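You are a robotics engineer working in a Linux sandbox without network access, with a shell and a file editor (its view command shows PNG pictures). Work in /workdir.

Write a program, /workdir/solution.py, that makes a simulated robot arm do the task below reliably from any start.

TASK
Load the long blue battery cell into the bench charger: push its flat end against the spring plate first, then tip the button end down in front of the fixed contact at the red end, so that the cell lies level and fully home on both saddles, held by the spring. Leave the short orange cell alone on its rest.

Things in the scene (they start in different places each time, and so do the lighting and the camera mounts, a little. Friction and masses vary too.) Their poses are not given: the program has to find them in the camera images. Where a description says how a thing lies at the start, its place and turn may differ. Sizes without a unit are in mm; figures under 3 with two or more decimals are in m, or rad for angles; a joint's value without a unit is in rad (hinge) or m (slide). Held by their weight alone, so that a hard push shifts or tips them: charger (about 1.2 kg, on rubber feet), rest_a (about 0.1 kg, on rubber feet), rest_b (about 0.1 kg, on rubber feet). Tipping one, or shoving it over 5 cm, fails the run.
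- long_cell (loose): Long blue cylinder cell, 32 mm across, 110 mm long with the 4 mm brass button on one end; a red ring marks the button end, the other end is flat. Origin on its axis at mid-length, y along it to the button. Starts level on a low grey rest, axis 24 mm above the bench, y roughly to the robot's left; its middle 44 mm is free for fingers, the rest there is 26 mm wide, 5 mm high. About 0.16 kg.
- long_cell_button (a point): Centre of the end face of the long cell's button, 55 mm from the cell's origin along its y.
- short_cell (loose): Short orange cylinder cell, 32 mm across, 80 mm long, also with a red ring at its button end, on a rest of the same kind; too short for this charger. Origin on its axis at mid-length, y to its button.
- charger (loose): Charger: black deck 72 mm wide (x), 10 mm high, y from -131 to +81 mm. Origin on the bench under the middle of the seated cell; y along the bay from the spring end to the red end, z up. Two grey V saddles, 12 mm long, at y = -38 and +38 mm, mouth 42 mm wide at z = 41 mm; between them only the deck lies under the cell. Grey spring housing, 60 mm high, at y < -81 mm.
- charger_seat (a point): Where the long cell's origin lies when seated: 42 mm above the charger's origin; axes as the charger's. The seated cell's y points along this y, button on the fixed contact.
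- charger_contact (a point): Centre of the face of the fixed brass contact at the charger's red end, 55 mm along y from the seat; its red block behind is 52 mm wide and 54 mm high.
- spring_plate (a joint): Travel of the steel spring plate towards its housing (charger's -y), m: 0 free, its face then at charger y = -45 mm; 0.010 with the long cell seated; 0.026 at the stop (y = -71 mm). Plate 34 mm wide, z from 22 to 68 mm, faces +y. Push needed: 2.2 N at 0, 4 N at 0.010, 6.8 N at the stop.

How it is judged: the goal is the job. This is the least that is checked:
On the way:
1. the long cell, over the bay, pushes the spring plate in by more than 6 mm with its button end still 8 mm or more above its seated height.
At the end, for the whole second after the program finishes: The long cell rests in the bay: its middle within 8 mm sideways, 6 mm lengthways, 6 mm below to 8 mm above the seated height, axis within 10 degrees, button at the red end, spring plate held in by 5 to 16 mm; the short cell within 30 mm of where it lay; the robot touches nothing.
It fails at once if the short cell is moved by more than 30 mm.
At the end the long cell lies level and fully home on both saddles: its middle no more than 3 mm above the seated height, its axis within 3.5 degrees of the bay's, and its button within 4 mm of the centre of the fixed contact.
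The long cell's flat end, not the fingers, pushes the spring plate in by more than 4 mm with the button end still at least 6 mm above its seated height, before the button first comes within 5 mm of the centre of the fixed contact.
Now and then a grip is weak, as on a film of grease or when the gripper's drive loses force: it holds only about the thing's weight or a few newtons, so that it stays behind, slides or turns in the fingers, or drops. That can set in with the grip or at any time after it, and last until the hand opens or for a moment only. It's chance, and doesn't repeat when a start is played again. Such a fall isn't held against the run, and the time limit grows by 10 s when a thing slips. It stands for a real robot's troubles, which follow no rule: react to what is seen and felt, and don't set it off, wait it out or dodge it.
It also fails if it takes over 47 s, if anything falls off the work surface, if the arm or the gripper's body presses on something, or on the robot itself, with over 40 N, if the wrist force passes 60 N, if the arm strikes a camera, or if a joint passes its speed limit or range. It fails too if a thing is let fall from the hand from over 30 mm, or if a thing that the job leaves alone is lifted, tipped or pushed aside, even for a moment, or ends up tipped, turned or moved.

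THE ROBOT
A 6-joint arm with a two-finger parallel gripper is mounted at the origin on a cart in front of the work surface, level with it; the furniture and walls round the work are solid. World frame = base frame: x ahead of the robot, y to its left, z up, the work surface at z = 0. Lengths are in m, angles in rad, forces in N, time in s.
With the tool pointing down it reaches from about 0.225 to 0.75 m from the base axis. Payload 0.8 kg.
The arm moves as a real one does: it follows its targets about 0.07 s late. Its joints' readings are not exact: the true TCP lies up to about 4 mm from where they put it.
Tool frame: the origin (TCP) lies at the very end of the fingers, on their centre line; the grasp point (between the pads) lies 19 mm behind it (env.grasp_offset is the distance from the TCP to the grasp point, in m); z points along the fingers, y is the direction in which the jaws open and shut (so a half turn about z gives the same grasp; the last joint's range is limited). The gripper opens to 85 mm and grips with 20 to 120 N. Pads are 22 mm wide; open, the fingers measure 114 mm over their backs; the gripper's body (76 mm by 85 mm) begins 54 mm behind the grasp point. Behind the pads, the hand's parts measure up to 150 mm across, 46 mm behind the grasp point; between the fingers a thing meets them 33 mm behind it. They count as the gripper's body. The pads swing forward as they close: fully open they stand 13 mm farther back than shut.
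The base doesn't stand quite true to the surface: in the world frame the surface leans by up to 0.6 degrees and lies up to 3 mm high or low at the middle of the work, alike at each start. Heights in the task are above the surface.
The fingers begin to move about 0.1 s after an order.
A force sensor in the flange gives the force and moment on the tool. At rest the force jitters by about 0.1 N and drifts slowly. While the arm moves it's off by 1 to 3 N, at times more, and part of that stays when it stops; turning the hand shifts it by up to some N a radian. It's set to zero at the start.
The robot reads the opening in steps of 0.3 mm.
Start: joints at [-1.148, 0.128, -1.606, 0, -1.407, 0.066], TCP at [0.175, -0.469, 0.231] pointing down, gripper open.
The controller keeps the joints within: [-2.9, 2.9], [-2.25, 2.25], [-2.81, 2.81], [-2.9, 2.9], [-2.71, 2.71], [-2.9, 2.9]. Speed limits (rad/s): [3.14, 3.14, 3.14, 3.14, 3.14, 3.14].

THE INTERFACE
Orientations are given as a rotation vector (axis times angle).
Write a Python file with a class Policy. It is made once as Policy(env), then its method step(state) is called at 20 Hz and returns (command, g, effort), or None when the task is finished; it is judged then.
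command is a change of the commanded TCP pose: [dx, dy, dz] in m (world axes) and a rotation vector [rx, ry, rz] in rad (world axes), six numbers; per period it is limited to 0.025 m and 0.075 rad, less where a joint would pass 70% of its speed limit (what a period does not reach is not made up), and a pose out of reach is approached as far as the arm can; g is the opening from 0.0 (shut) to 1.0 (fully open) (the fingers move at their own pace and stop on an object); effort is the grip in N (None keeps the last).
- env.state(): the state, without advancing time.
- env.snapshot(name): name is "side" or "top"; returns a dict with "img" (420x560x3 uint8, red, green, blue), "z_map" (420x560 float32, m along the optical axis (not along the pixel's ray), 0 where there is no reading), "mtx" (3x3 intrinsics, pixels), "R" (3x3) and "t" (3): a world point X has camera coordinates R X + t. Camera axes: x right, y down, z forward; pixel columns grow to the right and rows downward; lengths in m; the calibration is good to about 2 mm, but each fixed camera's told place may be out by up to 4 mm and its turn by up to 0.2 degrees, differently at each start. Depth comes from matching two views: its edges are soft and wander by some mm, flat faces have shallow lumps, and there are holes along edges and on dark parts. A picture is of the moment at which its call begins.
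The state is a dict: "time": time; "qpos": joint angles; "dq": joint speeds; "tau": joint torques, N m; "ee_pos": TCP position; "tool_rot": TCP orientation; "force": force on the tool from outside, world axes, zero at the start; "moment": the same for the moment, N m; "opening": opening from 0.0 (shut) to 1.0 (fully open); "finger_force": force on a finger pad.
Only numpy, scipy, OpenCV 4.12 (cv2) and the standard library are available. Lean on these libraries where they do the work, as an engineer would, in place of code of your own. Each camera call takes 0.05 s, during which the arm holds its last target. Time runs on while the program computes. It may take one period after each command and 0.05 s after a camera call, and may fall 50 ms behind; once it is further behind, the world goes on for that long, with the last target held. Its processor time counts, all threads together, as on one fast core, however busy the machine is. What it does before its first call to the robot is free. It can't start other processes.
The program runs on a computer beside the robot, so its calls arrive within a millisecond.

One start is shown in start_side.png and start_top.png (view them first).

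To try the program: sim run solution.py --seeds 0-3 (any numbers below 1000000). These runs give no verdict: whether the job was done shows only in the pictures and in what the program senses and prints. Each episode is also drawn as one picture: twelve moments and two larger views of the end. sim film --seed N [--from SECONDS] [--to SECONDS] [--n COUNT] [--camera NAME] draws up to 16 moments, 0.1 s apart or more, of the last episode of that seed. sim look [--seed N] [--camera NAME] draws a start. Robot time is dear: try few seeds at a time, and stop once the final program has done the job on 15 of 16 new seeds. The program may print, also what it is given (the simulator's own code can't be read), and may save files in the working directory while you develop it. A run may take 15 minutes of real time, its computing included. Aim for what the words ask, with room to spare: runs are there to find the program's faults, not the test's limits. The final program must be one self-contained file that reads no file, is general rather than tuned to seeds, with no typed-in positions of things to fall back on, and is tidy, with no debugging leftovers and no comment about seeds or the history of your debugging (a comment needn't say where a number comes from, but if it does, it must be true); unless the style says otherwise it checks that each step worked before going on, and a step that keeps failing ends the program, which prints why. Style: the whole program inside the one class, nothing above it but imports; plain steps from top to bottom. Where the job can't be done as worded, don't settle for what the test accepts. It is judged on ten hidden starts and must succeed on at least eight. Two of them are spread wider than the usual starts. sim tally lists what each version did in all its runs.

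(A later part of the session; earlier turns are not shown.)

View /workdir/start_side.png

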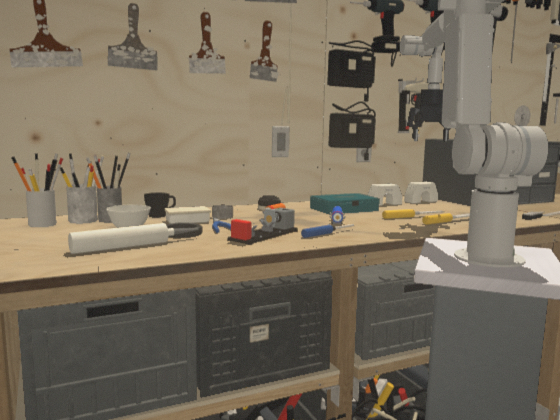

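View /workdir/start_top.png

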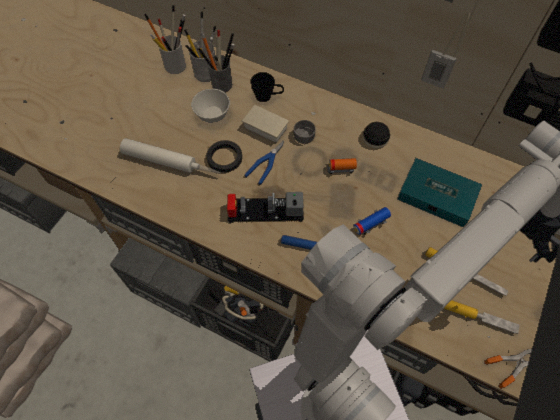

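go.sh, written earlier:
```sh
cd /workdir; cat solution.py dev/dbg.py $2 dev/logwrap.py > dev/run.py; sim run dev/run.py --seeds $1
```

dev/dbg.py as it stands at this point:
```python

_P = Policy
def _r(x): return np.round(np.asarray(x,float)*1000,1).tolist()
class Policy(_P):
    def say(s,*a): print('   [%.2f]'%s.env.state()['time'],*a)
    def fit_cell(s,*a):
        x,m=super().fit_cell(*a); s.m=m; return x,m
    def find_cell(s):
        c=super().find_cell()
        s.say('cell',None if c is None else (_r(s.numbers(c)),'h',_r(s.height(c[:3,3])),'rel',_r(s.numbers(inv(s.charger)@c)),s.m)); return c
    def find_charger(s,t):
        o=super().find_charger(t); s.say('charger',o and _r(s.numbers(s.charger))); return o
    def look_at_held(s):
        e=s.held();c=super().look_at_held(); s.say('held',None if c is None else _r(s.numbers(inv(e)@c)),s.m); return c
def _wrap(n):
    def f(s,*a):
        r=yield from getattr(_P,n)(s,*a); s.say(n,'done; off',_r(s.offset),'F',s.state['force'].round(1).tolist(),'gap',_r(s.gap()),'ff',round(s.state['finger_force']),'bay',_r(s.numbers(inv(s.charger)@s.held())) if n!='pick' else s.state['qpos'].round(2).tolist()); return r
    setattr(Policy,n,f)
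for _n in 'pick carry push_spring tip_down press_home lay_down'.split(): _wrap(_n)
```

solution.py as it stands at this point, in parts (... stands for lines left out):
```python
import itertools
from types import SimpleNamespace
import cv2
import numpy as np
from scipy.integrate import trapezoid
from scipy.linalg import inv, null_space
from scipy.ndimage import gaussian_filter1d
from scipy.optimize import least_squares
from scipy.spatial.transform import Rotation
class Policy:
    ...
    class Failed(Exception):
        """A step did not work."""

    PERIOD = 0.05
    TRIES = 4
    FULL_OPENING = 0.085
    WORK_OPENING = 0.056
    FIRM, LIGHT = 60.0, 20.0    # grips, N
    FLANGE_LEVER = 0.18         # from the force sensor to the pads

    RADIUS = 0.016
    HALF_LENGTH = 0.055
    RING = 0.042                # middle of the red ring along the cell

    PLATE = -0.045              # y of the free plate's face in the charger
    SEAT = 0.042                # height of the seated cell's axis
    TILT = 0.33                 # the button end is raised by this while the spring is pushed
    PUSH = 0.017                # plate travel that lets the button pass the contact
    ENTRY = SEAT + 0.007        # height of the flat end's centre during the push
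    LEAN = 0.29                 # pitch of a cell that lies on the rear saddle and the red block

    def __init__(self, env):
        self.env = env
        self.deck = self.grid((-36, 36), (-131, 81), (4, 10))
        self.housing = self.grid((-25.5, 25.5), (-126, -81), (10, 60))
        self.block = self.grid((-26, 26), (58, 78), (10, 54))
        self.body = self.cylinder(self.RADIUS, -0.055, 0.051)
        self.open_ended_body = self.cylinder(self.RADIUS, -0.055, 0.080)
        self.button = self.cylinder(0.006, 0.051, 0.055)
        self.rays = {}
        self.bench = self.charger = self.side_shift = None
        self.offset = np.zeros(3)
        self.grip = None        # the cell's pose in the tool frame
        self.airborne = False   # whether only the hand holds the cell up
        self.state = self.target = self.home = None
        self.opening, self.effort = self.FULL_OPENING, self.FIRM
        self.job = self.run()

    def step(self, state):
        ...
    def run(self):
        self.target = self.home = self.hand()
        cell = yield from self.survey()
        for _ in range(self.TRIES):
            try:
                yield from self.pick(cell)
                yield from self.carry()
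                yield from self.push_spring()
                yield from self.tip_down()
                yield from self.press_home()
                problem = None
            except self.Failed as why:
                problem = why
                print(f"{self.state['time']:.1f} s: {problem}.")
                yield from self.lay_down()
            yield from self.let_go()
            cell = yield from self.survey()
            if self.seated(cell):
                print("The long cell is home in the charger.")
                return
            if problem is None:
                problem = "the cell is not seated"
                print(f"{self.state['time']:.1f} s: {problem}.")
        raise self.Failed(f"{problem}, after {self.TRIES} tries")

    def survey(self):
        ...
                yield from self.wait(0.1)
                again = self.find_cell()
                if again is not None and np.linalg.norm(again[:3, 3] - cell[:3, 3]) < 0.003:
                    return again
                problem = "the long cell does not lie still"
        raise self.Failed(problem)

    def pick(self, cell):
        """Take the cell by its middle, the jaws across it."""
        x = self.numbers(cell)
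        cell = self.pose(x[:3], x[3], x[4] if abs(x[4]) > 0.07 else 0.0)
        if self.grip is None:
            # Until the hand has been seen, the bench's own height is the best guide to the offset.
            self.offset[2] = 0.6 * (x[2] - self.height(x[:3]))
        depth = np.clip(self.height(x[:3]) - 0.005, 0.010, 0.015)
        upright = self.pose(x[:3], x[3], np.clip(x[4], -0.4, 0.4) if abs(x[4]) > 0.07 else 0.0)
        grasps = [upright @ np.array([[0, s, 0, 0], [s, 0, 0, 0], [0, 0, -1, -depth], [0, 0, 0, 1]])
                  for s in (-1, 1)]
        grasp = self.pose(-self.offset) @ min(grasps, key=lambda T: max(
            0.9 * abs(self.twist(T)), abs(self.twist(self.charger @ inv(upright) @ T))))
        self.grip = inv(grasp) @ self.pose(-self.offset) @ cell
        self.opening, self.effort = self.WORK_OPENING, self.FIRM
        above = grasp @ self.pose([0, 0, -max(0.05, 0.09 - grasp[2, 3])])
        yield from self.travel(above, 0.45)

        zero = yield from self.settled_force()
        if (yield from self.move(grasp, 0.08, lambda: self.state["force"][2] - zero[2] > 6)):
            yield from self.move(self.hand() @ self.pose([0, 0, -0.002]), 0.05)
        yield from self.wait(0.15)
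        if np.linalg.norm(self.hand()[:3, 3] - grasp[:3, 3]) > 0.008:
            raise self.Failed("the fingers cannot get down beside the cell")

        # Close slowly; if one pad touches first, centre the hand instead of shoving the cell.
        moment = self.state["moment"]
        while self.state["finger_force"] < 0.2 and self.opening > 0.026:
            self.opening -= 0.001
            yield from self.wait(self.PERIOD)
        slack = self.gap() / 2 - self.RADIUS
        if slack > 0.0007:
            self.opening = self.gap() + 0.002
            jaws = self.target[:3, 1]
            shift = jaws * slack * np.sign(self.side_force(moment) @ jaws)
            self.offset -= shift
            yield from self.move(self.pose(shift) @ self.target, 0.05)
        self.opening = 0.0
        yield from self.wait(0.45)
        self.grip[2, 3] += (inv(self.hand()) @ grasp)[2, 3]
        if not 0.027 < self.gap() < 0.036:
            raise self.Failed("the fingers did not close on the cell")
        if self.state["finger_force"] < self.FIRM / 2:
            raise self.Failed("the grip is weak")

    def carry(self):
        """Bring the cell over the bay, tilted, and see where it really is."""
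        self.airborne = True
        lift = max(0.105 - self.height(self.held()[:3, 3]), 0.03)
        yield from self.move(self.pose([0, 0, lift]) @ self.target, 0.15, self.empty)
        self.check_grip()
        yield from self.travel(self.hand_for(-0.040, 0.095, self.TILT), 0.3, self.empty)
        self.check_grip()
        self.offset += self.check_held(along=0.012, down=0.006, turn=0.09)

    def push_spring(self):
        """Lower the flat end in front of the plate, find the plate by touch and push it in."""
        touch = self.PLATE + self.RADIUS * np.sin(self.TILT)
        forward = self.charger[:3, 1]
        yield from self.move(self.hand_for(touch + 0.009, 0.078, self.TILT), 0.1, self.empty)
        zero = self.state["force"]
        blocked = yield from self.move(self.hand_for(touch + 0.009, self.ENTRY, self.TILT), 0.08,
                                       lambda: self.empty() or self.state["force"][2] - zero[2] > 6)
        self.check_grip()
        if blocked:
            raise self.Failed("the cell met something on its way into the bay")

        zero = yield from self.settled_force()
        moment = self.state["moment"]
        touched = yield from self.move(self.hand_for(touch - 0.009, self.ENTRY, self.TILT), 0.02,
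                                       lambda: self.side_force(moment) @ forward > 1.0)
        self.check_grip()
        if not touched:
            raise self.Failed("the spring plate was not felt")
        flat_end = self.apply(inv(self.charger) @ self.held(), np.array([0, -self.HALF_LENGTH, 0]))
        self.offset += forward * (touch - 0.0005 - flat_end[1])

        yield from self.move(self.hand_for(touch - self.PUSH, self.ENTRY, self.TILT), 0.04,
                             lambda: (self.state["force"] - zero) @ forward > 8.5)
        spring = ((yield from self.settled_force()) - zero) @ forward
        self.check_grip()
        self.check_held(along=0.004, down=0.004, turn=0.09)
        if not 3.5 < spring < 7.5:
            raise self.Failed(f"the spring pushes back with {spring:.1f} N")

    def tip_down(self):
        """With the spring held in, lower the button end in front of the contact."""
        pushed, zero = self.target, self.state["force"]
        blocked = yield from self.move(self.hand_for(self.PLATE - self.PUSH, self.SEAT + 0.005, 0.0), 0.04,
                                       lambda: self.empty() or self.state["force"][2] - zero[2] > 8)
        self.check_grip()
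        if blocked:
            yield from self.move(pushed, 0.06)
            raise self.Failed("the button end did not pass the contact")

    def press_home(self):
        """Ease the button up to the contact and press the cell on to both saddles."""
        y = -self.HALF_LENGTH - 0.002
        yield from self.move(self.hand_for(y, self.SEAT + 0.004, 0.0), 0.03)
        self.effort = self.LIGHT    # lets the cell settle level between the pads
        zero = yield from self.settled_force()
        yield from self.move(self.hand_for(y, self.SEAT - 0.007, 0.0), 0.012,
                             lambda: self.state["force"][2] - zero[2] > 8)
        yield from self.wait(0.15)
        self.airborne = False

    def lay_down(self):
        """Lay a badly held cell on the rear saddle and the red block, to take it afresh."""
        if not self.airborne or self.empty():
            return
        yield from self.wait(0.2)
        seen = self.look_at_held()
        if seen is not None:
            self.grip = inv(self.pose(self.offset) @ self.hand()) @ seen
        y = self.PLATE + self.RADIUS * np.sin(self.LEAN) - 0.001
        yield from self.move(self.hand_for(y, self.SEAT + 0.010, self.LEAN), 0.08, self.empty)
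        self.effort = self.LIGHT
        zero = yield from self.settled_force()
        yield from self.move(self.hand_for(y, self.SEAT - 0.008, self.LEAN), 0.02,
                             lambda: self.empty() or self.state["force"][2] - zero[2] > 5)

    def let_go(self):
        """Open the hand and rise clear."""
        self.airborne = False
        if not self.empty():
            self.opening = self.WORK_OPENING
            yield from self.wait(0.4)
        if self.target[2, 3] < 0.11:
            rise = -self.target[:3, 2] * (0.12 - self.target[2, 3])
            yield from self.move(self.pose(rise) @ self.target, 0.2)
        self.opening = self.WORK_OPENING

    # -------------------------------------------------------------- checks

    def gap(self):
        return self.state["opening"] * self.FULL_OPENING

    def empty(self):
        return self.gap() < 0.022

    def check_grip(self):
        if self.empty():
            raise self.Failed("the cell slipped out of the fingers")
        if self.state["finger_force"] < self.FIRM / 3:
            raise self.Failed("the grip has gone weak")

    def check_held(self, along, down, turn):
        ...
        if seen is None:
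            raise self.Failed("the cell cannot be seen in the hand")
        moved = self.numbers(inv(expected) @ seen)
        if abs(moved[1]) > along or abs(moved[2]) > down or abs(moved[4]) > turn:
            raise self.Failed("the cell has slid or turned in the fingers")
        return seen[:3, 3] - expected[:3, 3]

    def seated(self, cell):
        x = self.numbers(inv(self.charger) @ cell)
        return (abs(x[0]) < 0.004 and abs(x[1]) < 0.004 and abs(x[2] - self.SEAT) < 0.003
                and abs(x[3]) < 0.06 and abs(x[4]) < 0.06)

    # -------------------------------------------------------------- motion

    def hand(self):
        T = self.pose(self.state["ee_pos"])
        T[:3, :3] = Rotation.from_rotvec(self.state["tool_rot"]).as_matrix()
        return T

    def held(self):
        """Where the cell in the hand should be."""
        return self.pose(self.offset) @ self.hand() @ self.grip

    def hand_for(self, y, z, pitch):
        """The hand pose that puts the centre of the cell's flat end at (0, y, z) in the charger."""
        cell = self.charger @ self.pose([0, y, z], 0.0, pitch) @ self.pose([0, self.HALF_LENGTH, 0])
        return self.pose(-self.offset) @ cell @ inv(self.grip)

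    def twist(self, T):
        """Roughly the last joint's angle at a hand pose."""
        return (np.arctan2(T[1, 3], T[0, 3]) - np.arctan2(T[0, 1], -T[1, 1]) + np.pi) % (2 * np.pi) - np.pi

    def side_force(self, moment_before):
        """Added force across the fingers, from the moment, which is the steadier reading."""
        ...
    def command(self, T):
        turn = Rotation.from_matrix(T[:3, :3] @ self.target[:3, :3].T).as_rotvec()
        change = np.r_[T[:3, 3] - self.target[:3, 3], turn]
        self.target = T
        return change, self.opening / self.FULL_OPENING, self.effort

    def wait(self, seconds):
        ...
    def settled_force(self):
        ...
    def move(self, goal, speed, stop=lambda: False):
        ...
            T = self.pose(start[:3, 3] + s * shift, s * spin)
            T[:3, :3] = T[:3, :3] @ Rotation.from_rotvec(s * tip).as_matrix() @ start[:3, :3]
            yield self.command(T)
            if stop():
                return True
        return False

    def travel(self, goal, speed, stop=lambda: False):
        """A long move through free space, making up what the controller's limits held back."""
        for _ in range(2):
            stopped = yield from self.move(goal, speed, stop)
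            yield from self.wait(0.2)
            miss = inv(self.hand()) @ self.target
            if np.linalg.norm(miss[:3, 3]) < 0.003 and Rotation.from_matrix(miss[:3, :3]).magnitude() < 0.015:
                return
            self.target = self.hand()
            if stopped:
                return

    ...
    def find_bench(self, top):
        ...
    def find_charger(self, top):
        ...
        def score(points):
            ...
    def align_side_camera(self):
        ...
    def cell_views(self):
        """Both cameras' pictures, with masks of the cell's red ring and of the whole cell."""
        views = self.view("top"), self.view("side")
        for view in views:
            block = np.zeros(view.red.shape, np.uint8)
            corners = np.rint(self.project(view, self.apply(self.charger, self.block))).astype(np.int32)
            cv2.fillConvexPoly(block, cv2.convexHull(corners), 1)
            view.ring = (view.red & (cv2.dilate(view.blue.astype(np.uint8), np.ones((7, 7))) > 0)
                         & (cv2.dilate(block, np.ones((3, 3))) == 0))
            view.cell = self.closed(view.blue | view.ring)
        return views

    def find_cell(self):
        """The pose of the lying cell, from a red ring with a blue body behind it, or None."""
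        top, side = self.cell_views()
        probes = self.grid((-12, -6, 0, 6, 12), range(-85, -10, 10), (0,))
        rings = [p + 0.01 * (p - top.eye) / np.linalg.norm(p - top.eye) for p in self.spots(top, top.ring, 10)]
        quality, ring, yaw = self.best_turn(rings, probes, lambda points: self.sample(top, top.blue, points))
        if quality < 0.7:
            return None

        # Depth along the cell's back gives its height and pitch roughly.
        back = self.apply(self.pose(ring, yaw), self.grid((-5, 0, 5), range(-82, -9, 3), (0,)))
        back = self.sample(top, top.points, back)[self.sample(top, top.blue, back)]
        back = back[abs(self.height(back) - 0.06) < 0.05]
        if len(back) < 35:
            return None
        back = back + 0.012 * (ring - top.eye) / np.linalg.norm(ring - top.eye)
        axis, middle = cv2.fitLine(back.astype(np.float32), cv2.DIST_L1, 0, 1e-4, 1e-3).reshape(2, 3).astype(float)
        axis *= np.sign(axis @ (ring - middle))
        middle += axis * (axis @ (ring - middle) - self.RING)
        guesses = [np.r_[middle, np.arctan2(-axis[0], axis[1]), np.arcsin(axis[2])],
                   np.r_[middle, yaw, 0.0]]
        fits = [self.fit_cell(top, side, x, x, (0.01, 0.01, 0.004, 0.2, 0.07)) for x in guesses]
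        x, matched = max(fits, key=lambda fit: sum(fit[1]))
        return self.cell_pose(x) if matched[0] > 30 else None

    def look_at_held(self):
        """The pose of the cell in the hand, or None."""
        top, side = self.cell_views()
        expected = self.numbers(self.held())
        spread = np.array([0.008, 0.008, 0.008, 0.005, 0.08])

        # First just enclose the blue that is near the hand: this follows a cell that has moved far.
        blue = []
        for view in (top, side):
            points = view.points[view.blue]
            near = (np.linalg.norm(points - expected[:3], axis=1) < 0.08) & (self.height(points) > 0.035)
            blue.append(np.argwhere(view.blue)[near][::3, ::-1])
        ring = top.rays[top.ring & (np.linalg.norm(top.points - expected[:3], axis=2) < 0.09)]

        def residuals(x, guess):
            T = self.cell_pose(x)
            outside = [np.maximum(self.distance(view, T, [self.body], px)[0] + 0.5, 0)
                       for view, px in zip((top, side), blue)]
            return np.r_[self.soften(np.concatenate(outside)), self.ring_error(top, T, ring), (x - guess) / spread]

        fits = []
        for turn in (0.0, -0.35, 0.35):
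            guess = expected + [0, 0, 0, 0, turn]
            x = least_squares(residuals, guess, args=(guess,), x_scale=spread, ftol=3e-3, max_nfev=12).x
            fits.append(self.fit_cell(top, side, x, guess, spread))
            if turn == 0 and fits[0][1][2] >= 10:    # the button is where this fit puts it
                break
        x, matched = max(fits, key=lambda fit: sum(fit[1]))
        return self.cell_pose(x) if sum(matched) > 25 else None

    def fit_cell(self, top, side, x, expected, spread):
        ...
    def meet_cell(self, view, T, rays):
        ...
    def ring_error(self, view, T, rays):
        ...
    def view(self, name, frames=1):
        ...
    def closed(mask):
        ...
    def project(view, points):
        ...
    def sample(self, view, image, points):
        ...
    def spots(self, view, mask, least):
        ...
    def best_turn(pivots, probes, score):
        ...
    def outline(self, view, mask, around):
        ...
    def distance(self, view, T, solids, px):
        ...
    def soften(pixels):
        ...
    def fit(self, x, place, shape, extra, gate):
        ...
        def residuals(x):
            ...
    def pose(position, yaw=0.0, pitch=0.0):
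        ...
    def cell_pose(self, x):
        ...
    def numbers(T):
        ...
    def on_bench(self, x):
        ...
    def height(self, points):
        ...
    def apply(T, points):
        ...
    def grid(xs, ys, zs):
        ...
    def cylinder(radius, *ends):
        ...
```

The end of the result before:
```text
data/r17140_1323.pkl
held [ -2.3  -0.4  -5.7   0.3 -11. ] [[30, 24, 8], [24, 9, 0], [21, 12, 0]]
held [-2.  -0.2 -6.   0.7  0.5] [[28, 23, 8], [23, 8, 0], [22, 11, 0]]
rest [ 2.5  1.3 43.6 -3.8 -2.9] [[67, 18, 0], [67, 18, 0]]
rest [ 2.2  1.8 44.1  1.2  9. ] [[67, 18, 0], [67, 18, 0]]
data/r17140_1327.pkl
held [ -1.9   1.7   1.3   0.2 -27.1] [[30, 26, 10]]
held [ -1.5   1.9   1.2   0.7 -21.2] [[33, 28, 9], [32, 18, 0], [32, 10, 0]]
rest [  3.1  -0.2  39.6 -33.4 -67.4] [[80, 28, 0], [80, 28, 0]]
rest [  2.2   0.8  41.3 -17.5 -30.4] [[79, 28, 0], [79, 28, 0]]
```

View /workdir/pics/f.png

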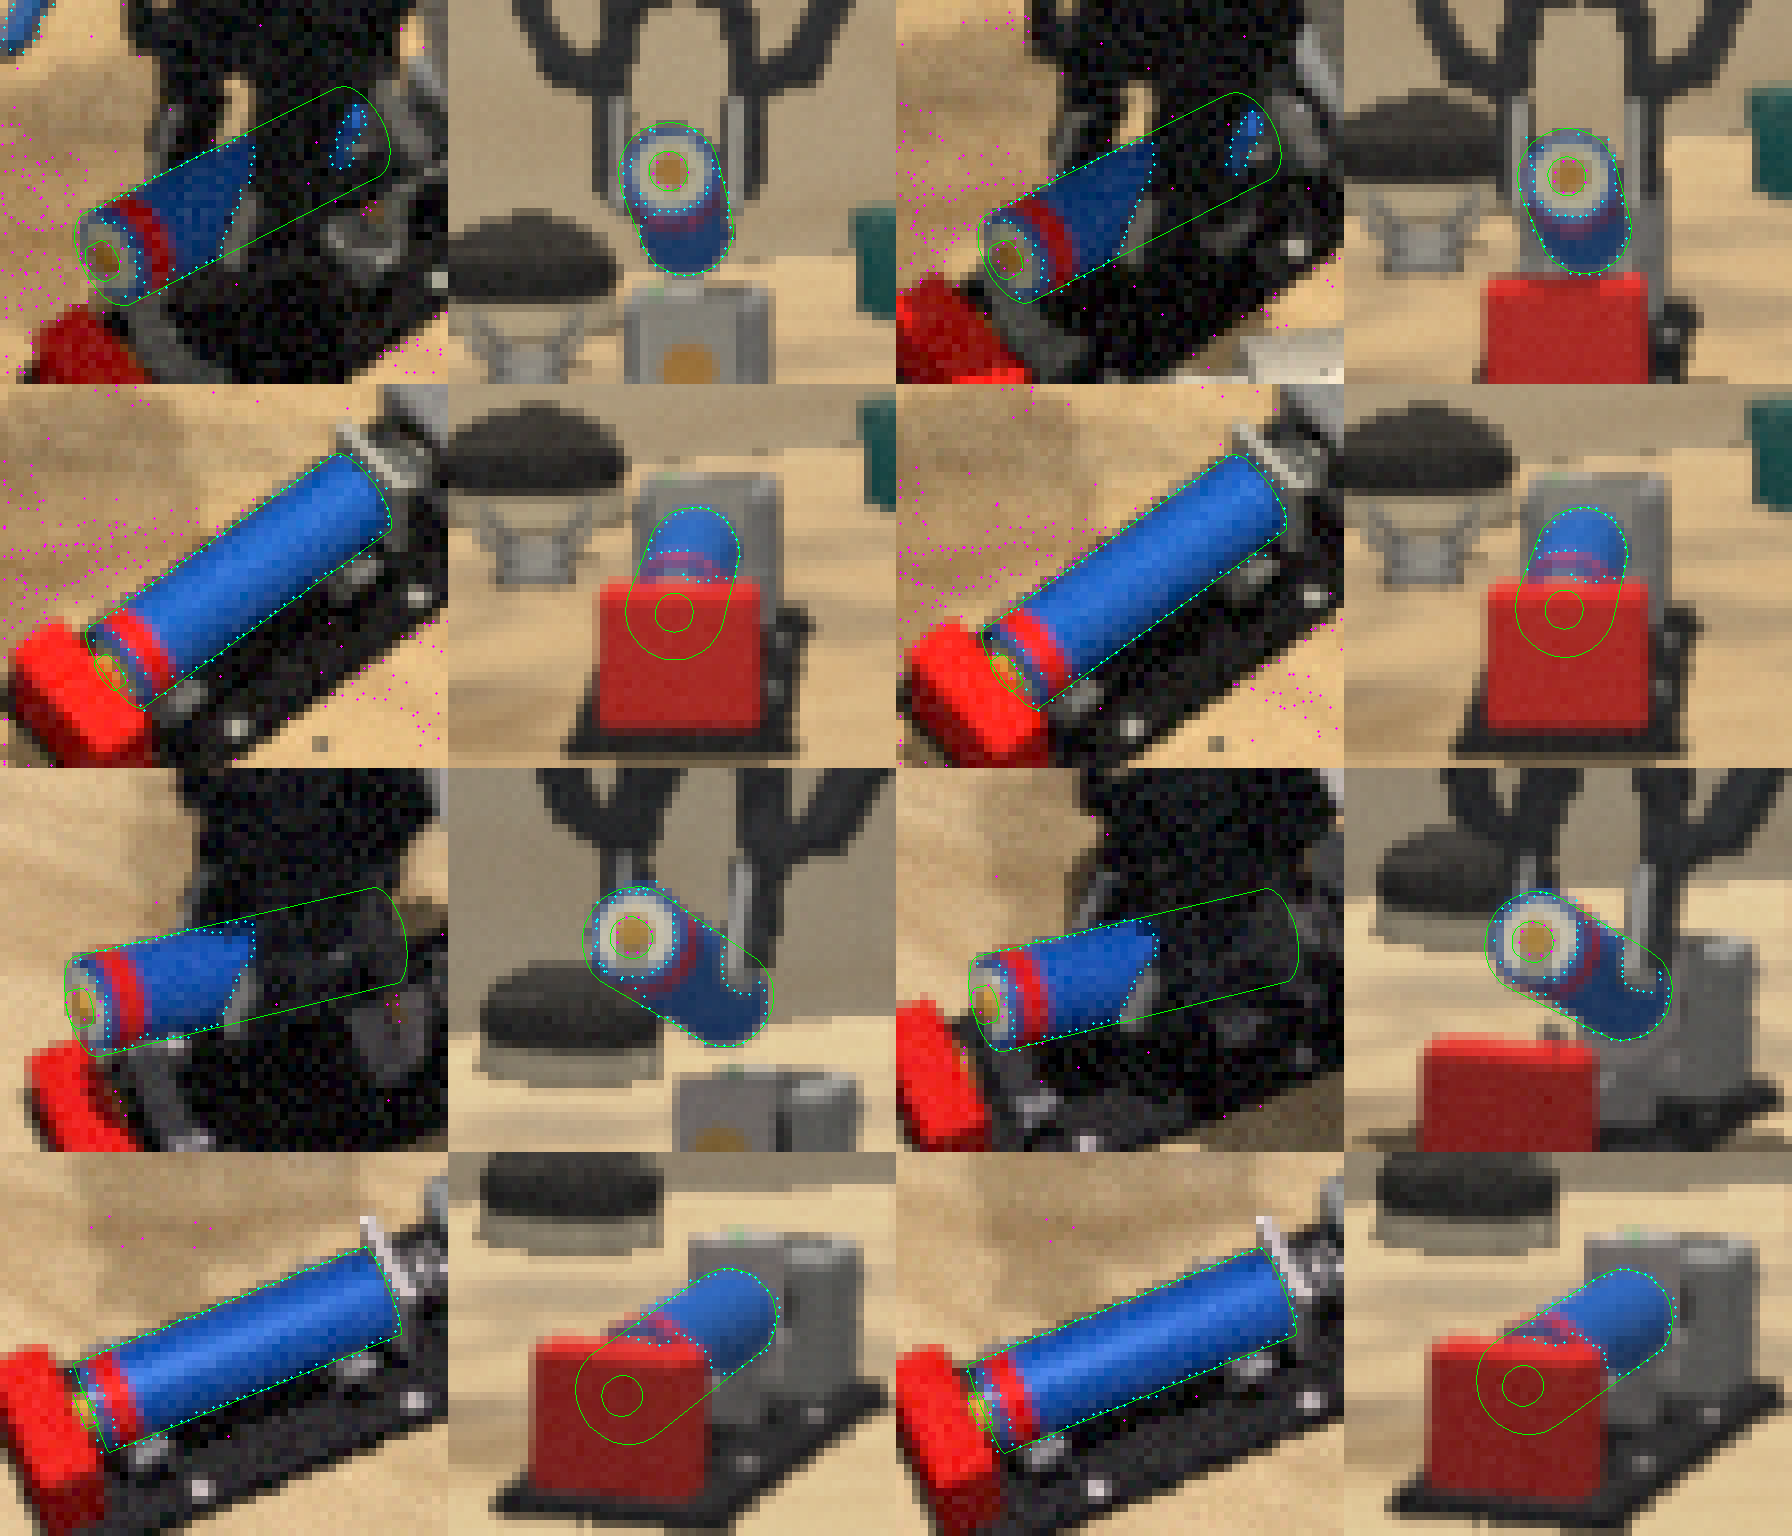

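```bash
cd /workdir; python3 - <<'E'
s=open('solution.py').read()
def rep(a,b,cnt=1):
    global s
    assert s.count(a)>=1,a
    s=s.replace(a,b)
def sect(a,b,new):
    global s
    i=s.index(a);j=s.index(b,i);s=s[:i]+new+s[j:]
rep('''    FIRM, LIGHT = 60.0, 20.0    # grips, N
    FLANGE_LEVER = 0.18 ''','''    EFFORT = 60.0
    FLANGE_LEVER = 0.2  ''')
rep('''    RING = 0.042                # middle of the red ring along the cell
''','''    RING = 0.0425               # middle of the red ring along the cell
    REST = 0.024                # height of the cell's axis on its rest
''')
sect('    PUSH = 0.017','    LEAN','''    PUSH = 0.013                # plate travel: enough to pass the contact, too little to shift the charger
''')
rep('self.cylinder(0.006,','self.cylinder(0.005,')
rep('self.opening, self.effort = self.FULL_OPENING, self.FIRM','self.opening = self.FULL_OPENING')
rep('self.opening / self.FULL_OPENING, self.effort','self.opening / self.FULL_OPENING, self.EFFORT')
rep('self.FIRM / 3','self.EFFORT / 3')
rep('''        self.grip = None        # the cell's pose in the tool frame
''','''        self.flip = None        # which of the two equal grasps is used, 1 or -1
        self.grip = None        # the cell's pose in the tool frame
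''')
rep('''                yield from self.tip_down()
''','''                yield from self.tip_down()
                yield from self.set_down()
''')
sect('    def pick(','    def carry','''    def pick(self, cell):
        """Take the cell by its middle, the jaws across it."""
        x = self.numbers(cell)
        if abs(x[4]) < 0.07:
            x[4] = 0.0
        if self.grip is None:
            # Until the hand has been seen, the bench's own height is the best guide to the offset.
            self.offset[2] = 0.6 * (x[2] - self.height(x[:3]))
        depth = np.clip(self.height(x[:3]) - 0.004, 0.011, 0.016)
        place = self.pose(x[:3], x[3], np.clip(x[4], -0.4, 0.4))
        self.flip = min((1, -1), key=lambda flip: max(0.9 * abs(self.twist(self.hand_over(place, 0, flip))),
                                                      abs(self.twist(self.hand_over(self.charger, 0, flip)))))
        grasp = self.hand_over(place, -depth, self.flip)
        self.grip = inv(self.pose(self.offset) @ grasp) @ self.cell_pose(x)
        self.opening = self.WORK_OPENING
        yield from self.travel(grasp @ self.pose([0, 0, -max(0.05, 0.085 - grasp[2, 3])]), 0.45)

        zero = self.state["force"]
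        if (yield from self.move(grasp, 0.09, lambda: self.state["force"][2] - zero[2] > 6)):
            yield from self.move(self.hand() @ self.pose([0, 0, -0.002]), 0.05)
        yield from self.wait(0.15)
        short = inv(self.hand()) @ grasp
        if np.linalg.norm(short[:3, 3]) > 0.008:
            raise self.Failed("the fingers cannot get down beside the cell")
        self.grip[2, 3] += short[2, 3]

        # If one pad touches first, centre the hand instead of shoving the cell.
        moment = self.state["moment"]
        yield from self.close_until(0.2, 0.001)
        slack = self.gap() / 2 - self.RADIUS
        if slack > 0.0007:
            self.opening = self.gap() + 0.001
            jaws = self.target[:3, 1]
            shift = jaws * slack * np.sign(self.side_force(moment) @ jaws)
            self.offset -= shift
            yield from self.move(self.pose(shift) @ self.target, 0.05)
        yield from self.close_until(10, 0.002)
        self.opening = 0.0
        yield from self.wait(0.25)
        if not 0.027 < self.gap() < 0.036:
            raise self.Failed("the fingers did not close on the cell")
        self.check_grip()

''')
rep('self.offset += self.check_held(along=0.012, down=0.006, turn=0.09)','self.offset += self.check_held(along=0.012, down=0.007, turn=0.09)')
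sect('    def push_spring','    # -------------------------------------------------------------- checks','''    def push_spring(self):
        """Lower the flat end in front of the plate, find the plate by touch and push it in.

        From here on the flat end keeps sliding down the plate, so that its friction presses the
        charger on to the bench instead of lifting it.
        """
        touch, entry = self.flat_end_at(0.0, self.TILT), self.SEAT + 0.010
        forward = self.charger[:3, 1]
        yield from self.move(self.hand_for(touch + 0.009, 0.078, self.TILT), 0.1, self.empty)
        zero = self.state["force"]
        blocked = yield from self.move(self.hand_for(touch + 0.009, entry, self.TILT), 0.08,
                                       lambda: self.empty() or self.state["force"][2] - zero[2] > 6)
        self.check_grip()
        if blocked:
            raise self.Failed("the cell met something on its way into the bay")

        zero = yield from self.settled_force()
        moment = self.state["moment"]
        touched = yield from self.move(self.hand_for(touch - 0.009, entry - 0.002, self.TILT), 0.02,
                                       lambda: self.side_force(moment) @ forward > 1.0)
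        self.check_grip()
        if not touched:
            raise self.Failed("the spring plate was not felt")
        flat_end = self.apply(inv(self.charger) @ self.held(), np.array([0, -self.HALF_LENGTH, 0]))
        self.offset += forward * (touch - 0.0005 - flat_end[1])

        yield from self.move(self.hand_for(touch - self.PUSH, entry - 0.003, self.TILT), 0.04,
                             lambda: (self.state["force"] - zero) @ forward > 8.5)
        spring = ((yield from self.settled_force()) - zero) @ forward
        self.check_grip()
        self.check_held(along=0.005, down=0.004, turn=0.09)
        if not 3.0 < spring < 7.5:
            raise self.Failed(f"the spring pushes back with {spring:.1f} N")

    def tip_down(self):
        """With the spring held in, lower the button end; push further if it catches on the contact."""
        for push in (self.PUSH, self.PUSH + 0.004):
            zero = self.state["force"]
            blocked = yield from self.move(self.hand_for(self.flat_end_at(push, 0.0), self.SEAT + 0.003, 0.0), 0.035,
                                           lambda: self.empty() or self.state["force"][2] - zero[2] > 7)
            self.check_grip()
            if not blocked or self.numbers(inv(self.charger) @ self.held())[4] < 0.04:
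                return
            yield from self.move(self.hand_for(self.flat_end_at(push + 0.004, 0.22), self.SEAT + 0.007, 0.22), 0.04)
        raise self.Failed("the button end does not pass the contact")

    def set_down(self):
        """Lower the level cell on to the saddles."""
        yield from self.lower(self.pose([0, 0, -0.009]) @ self.target, 0.015, 4)
        self.check_grip()
        self.airborne = False

    def press_home(self):
        """Let go, then press on the cell's middle with shut fingertips to settle it on both saddles."""
        back = self.SEAT + self.RADIUS
        self.opening = 0.044
        yield from self.wait(0.3)
        yield from self.move(self.hand_over(self.charger, back + 0.020, self.flip), 0.15)
        self.opening = 0.0
        yield from self.wait(0.3)
        yield from self.lower(self.hand_over(self.charger, back - 0.012, self.flip), 0.025, 8)
        yield from self.wait(0.15)

    def lay_down(self):
        """Lay a badly held cell on the rear saddle and the red block, to take it afresh."""
        if not self.airborne or self.empty():
            return
        yield from self.wait(0.2)
        seen = self.look_at_held()
        if seen is not None:
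            self.grip = inv(self.pose(self.offset) @ self.hand()) @ seen
        y = self.flat_end_at(0.001, self.LEAN)
        yield from self.move(self.hand_for(y, self.SEAT + 0.010, self.LEAN), 0.08, self.empty)
        yield from self.lower(self.hand_for(y, self.SEAT - 0.008, self.LEAN), 0.02, 4)

    def let_go(self):
        """Open the hand and rise clear."""
        self.airborne = False
        if not self.empty():
            self.opening = self.WORK_OPENING
            yield from self.wait(0.4)
        if self.target[2, 3] < 0.09:
            yield from self.move(self.target @ self.pose([0, 0, self.target[2, 3] - 0.1]), 0.2)
        self.opening = self.WORK_OPENING

''')
sect('    def seated','    # -------------------------------------------------------------- motion','''    def seated(self, cell):
        """Whether the cell lies level and home, judged in a fresh look along the bay."""
        x = self.numbers(inv(self.charger) @ cell)
        if np.linalg.norm(x[:3] - [0, 0, self.SEAT]) > 0.008 or abs(x[3]) > 0.1:
            return False
        guess = self.numbers(cell)
        guess[3] = self.numbers(self.charger)[3]
        x, _ = self.fit_cell(*self.cell_views(), guess, guess, (0.01, 0.01, 0.01, 0.002, 0.07))
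        x = self.numbers(inv(self.charger) @ self.cell_pose(x))
        return abs(x[0]) < 0.003 and abs(x[1]) < 0.004 and abs(x[2] - self.SEAT) < 0.0028 and abs(x[4]) < 0.055

''')
rep('''    def twist(self, T):''','''    def flat_end_at(self, travel, pitch):
        """The y of the flat end's centre when its upper rim holds the plate in by travel."""
        return self.PLATE - travel + self.RADIUS * np.sin(pitch)

    def hand_over(self, T, z, flip):
        """The hand pose with the fingertips at height z in a thing's frame, the jaws along its x."""
        return self.pose(-self.offset) @ T @ np.array([[0, flip, 0, 0], [flip, 0, 0, 0], [0, 0, -1, z], [0, 0, 0, 1]])

    def twist(self, T):''')
rep('''    def travel(self''','''    def lower(self, goal, speed, force):
        """Move down towards a pose until the support pushes back with the given force."""
        zero = yield from self.settled_force()
        return (yield from self.move(goal, speed, lambda: self.state["force"][2] - zero[2] > force))

    def close_until(self, pad_force, rate):
        """Close by rate per period until the pads feel the given force or have passed the cell's size."""
        while self.state["finger_force"] < pad_force and self.opening > 0.024:
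            self.opening -= rate
            yield from self.wait(self.PERIOD)

    def travel(self''')
sect('        for view in views:\n            block','        return views','''        for view in views:
            body = cv2.morphologyEx(view.blue.astype(np.uint8), cv2.MORPH_OPEN, np.ones((3, 3)))
            view.ring = view.red & (cv2.dilate(body, cv2.getStructuringElement(cv2.MORPH_ELLIPSE, (9, 9))) > 0)
            view.cell = self.closed(view.blue | view.ring)
''')
rep('''(np.linalg.norm(top.points - expected[:3], axis=2) < 0.09)]''','''(np.linalg.norm(top.points - expected[:3], axis=2) < 0.09)
                        & (self.height(top.points) > 0.06)]''')
rep('''            if turn == 0 and fits[0][1][2] >= 10:    # the button is where this fit puts it
                break
''','')
rep('''        fits = [self.fit_cell(top, side, x, x, (0.01, 0.01, 0.004, 0.2, 0.07)) for x in guesses]
''','''        spread = (0.01, 0.01, 0.004, 0.2, 0.07)
        if self.grip is None:    # not yet touched, so level on its rest
            middle += (middle - top.eye) / (middle - top.eye)[2] * (self.REST - self.height(middle))
            guesses, spread = [np.r_[middle, yaw, 0.0]], (0.01, 0.01, 0.0003, 0.2, 0.003)
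        fits = [self.fit_cell(top, side, x, x, spread) for x in guesses]
''')
open('solution.py','w').write(s)
d=open('dev/dbg.py').read()
d=d.replace("s.m=m; return x,m","s.m=getattr(s,'m',[])+[m]; s.x=x; return x,m").replace("        c=super().find_cell()","        s.m=[];c=super().find_cell()").replace("e=s.held();","s.m=[];e=s.held();").replace("tip_down press","tip_down set_down press")
d=d.replace("def _wrap","""    def seated(s,c):
        s.m=[];o=super().seated(c); s.say('seated',o,s.m and _r(s.numbers(inv(s.charger)@s.cell_pose(s.x)))); return o
def _wrap""")
open('dev/dbg.py','w').write(d)
E
sh dev/go.sh 1,3,4,5
```

```text
seed 1: ran (19.06 s, 0.11 s of it while the program computed)
  peaks (forces smoothed over 0.04 s; joint_speed as a share of its limit): {'wrist_N': 18.67, 'joint_speed': 0.36}
  printed:
    /workdir/data/r17531_1476.pkl
       [0.20] charger [497.0, -48.2, -0.7, 267.1, 5.6]
       [0.30] cell ([640.7, -276.2, 21.6, 342.1, 0.1], 'h', 24.0, 'rel', [78.4, -257.7, 24.0, 75.0, -5.7], [[57, 21, 7]])
       [0.50] cell ([640.5, -276.2, 21.6, 341.8, 0.1], 'h', 24.0, 'rel', [78.2, -257.7, 24.0, 74.7, -5.7], [[57, 22, 7]])
       [5.35] pick done; off [-1.9, -0.7, -1.4] F [-1.3, 0.5, 4.8] gap 29.8 ff 59 bay [-0.36, 0.85, -1.11, -0.0, -1.18, 0.87]
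       [7.81] held [-0.5, 1.0, -3.3, 0.9, -14.5] [[25, 26, 10], [21, 9, 0], [20, 14, 0]]
       [7.81] carry done; off [-2.9, 1.2, -4.2] F [-0.0, -1.7, -4.0] gap 29.8 ff 59 bay [-0.4, 14.0, 110.6, 1.1, 328.6]
       [10.41] held [1.0, 0.6, -3.9, 1.0, 66.4] [[31, 23, 9], [25, 10, 0], [27, 20, 0]]
       [10.41] push_spring done; off [-2.9, 0.9, -4.2] F [-0.5, 3.4, -2.9] gap 29.8 ff 59 bay [0.0, -0.9, 67.1, -0.1, 329.8]
       [11.36] tip_down done; off [-2.9, 0.9, -4.2] F [-1.5, 5.0, -0.3] gap 29.8 ff 60 bay [0.0, -3.1, 45.9, 2.2, 4.3]
       [12.01] set_down done; off [-2.9, 0.9, -4.2] F [-4.1, 4.1, 5.5] gap 29.8 ff 60 bay [0.8, -3.2, 42.7, 0.8, -1.8]
       [14.91] press_home done; off [-2.9, 0.9, -4.2] F [-5.7, 0.2, 18.3] gap 0.0 ff 9 bay [0.1, -0.4, 66.0, 0.1, -1.0]
       [17.36] charger [496.7, -47.8, -0.7, 267.4, 5.6]
       [17.46] cell ([497.4, -46.2, 43.2, 272.8, 31.6], 'h', 43.9, 'rel', [1.0, 1.6, 43.9, 5.5, 26.0], [[68, 19, 0], [68, 19, 0]])
       [17.66] cell ([497.5, -46.1, 43.3, 271.7, 36.2], 'h', 44.1, 'rel', [1.0, 1.7, 44.1, 4.4, 30.6], [[67, 19, 0], [67, 19, 0]])
       [17.76] seated True [1.4, 1.2, 43.3, 0.1, 17.0]
    The long cell is home in the charger.
seed 3: ran (18.38 s, 0.13 s of it while the program computed)
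  peaks (forces smoothed over 0.04 s; joint_speed as a share of its limit): {'wrist_N': 16.76, 'joint_speed': 0.42}
  printed:
    /workdir/data/r17531_1479.pkl
       [0.20] charger [485.3, 7.8, 5.8, 50.8, 0.2]
       [0.30] cell ([537.5, -240.0, 29.5, -16.4, 0.0], 'h', 24.0, 'rel', [39.4, -250.1, 24.0, -67.2, 0.2], [[74, 8, 0]])
       [0.50] cell ([537.5, -240.0, 29.5, -16.5, 0.0], 'h', 24.0, 'rel', [39.4, -250.1, 24.0, -67.3, 0.3], [[75, 8, 0]])
       [4.95] pick done; off [0.0, 0.0, 3.3] F [-1.2, 0.3, 1.6] gap 29.8 ff 59 bay [-0.36, 0.57, -1.55, -0.0, -1.02, 1.22]
       [7.38] held [-2.2, 2.1, -1.0, 0.6, -16.5] [[32, 31, 10], [25, 8, 0], [32, 16, 0]]
       [7.38] carry done; off [-2.3, 2.2, 3.0] F [0.3, -1.0, -2.0] gap 29.8 ff 59 bay [-2.3, 14.2, 113.2, 1.0, 328.6]
       [9.93] held [0.3, 1.0, -0.2, 0.4, -18.5] [[34, 29, 9], [33, 25, 9], [29, 14, 0]]
       [9.93] push_spring done; off [-2.3, 1.1, 3.0] F [0.2, 4.0, -0.8] gap 29.8 ff 59 bay [0.1, -1.0, 67.2, -0.2, 329.6]
       [10.88] tip_down done; off [-2.3, 1.1, 3.0] F [-0.3, 4.6, -1.4] gap 29.8 ff 60 bay [0.9, -3.1, 46.7, 2.0, 4.8]
       [11.33] set_down done; off [-2.3, 1.1, 3.0] F [-3.0, 4.6, 4.8] gap 29.8 ff 60 bay [0.6, -2.9, 45.1, 0.9, -1.0]
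       [14.13] press_home done; off [-2.3, 1.1, 3.0] F [-4.0, -0.3, 16.1] gap 0.0 ff 8 bay [0.3, -0.3, 67.0, 0.1, -1.0]
       [16.68] charger [485.0, 8.3, 5.8, 52.3, 0.2]
       [16.78] cell ([487.3, 8.7, 47.2, 35.5, -31.2], 'h', 41.4, 'rel', [2.1, 0.3, 41.4, -17.0, -31.3], [[81, 32, 0], [81, 31, 0]])
       [16.98] cell ([488.0, 8.2, 45.9, 24.4, -56.5], 'h', 40.2, 'rel', [2.7, -0.3, 40.2, -28.3, -56.5], [[81, 32, 0], [81, 32, 0]])
       [17.08] seated True [1.7, 0.7, 42.0, -0.3, -18.7]
    The long cell is home in the charger.
seed 4: ran (18.25 s, 0.05 s of it while the program computed)
  peaks (forces smoothed over 0.04 s; joint_speed as a share of its limit): {'wrist_N': 16.63, 'joint_speed': 0.42}
  printed:
    /workdir/data/r17531_1478.pkl
       [0.20] charger [550.4, -33.8, -5.1, -9.4, 0.9]
       [0.30] cell ([430.9, -164.6, 19.4, 639.4, 0.1], 'h', 24.0, 'rel', [-118.4, -131.9, 24.0, 648.8, -3.8], [[69, 24, 7]])
       [0.50] cell ([430.8, -164.6, 19.4, 640.2, 0.2], 'h', 24.0, 'rel', [-118.4, -131.9, 24.0, 649.6, -3.8], [[69, 23, 7]])
       [5.05] pick done; off [-3.2, -2.4, -2.8] F [-0.2, -0.6, 5.9] gap 30.1 ff 59 bay [-0.29, 0.29, -1.96, -0.0, -0.89, 0.64]
       [7.10] held [-1.1, 0.4, -1.7, 0.7, -2.6] [[26, 27, 10], [19, 7, 0], [19, 9, 0]]
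       [7.15] carry done; off [-4.3, -1.4, -4.2] F [-0.5, 0.5, -2.3] gap 30.1 ff 59 bay [-1.3, 12.7, 111.3, 0.1, 328.8]
       [9.65] held [-0.4, 0.7, 0.3, 0.2, -10.4] [[35, 26, 8], [27, 4, 0], [30, 13, 0]]
       [9.65] push_spring done; off [-4.3, -2.4, -4.2] F [-0.1, 5.5, -0.8] gap 30.1 ff 59 bay [0.1, -0.9, 67.2, -0.1, 329.6]
       [10.60] tip_down done; off [-4.3, -2.4, -4.2] F [-0.9, 6.6, -0.7] gap 30.1 ff 60 bay [0.5, -3.2, 46.5, 1.8, 4.6]
       [11.25] set_down done; off [-4.3, -2.4, -4.2] F [-1.4, 7.8, 9.0] gap 30.1 ff 60 bay [0.7, -3.2, 41.8, -0.8, -0.9]
       [14.00] press_home done; off [-4.3, -2.4, -4.2] F [-5.0, 2.6, 16.4] gap 0.0 ff 8 bay [0.4, -0.3, 69.8, 0.0, -0.9]
       [16.55] charger [550.6, -33.6, -5.1, -10.3, 0.9]
       [16.65] cell ([551.2, -31.7, 37.9, 12.6, 18.9], 'h', 43.0, 'rel', [0.3, 1.9, 43.0, 23.0, 17.9], [[78, 29, 0], [78, 29, 0]])
       [16.85] cell ([551.5, -32.1, 37.4, -1.1, 10.1], 'h', 42.5, 'rel', [0.6, 1.5, 42.5, 9.2, 9.1], [[78, 27, 0], [78, 27, 0]])
       [16.95] seated True [1.2, 1.0, 41.5, -0.0, -9.7]
    The long cell is home in the charger.
seed 5: ran (20.77 s, 0.12 s of it while the program computed)
  peaks (forces smoothed over 0.04 s; joint_speed as a share of its limit): {'wrist_N': 14.86, 'joint_speed': 0.33}
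  printed:
    /workdir/data/r17531_1481.pkl
       [0.20] charger [588.3, 111.4, -6.1, -131.7, 1.9]
       [0.30] cell ([368.5, -359.5, 18.2, -340.3, 0.2], 'h', 24.0, 'rel', [-156.2, -495.7, 24.0, -208.6, 0.0], [[80, 33, 7]])
       [0.50] cell ([368.4, -359.5, 18.2, -335.6, 0.2], 'h', 24.0, 'rel', [-156.3, -495.7, 24.0, -204.0, -0.0], [[79, 32, 7]])
       [5.85] pick done; off [0.0, 0.0, -3.5] F [-1.3, -6.8, 2.5] gap 30.1 ff 59 bay [-0.71, 0.41, -1.8, 0.0, -0.93, -1.95]
       [9.10] held [0.7, 2.3, -0.3, 0.5, -4.5] [[47, 45, 10], [47, 44, 10], [47, 44, 10]]
       [9.10] carry done; off [1.0, 2.2, -3.1] F [-0.1, -10.0, -3.0] gap 30.1 ff 59 bay [0.2, 14.1, 113.3, 0.4, 330.4]
       [11.67] held [0.7, 0.7, -0.5, 0.3, -10.3] [[48, 44, 10], [47, 44, 10], [47, 42, 10]]
       [11.67] push_spring done; off [0.9, 1.2, -3.1] F [1.1, -5.4, -2.3] gap 30.1 ff 59 bay [0.2, -0.8, 67.4, -0.3, 331.8]
       [12.62] tip_down done; off [0.9, 1.2, -3.1] F [1.8, -3.0, -0.1] gap 30.1 ff 59 bay [0.0, -3.4, 45.9, 2.0, 6.9]
       [13.12] set_down done; off [0.9, 1.2, -3.1] F [1.2, -3.3, 3.7] gap 30.1 ff 60 bay [0.3, -3.1, 44.1, 0.4, 0.9]
       [15.72] press_home done; off [0.9, 1.2, -3.1] F [-3.1, -8.7, 14.8] gap 0.0 ff 7 bay [0.4, -0.3, 72.2, -0.0, 1.0]
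       [19.07] charger [589.2, 111.6, -6.1, -138.7, 1.8]
       [19.17] cell ([590.3, 112.1, 35.9, -132.0, -3.9], 'h', 42.1, 'rel', [0.7, 0.7, 42.1, 6.7, -5.8], [[79, 42, 0], [79, 43, 0]])
       [19.37] cell ([590.4, 111.9, 35.8, -133.9, -10.4], 'h', 41.9, 'rel', [0.8, 0.6, 41.9, 4.7, -12.2], [[78, 43, 0], [78, 43, 0]])
       [19.47] seated True [0.9, 0.7, 41.9, -0.1, -11.7]
    The long cell is home in the charger.
seed 1 drawn, picture: /workdir/pics/film_19_1.png
seed 3 drawn, picture: /workdir/pics/film_19_3.png
seed 4 drawn, picture: /workdir/pics/film_19_4.png
seed 5 drawn, picture: /workdir/pics/film_19_5.png
4 run
```

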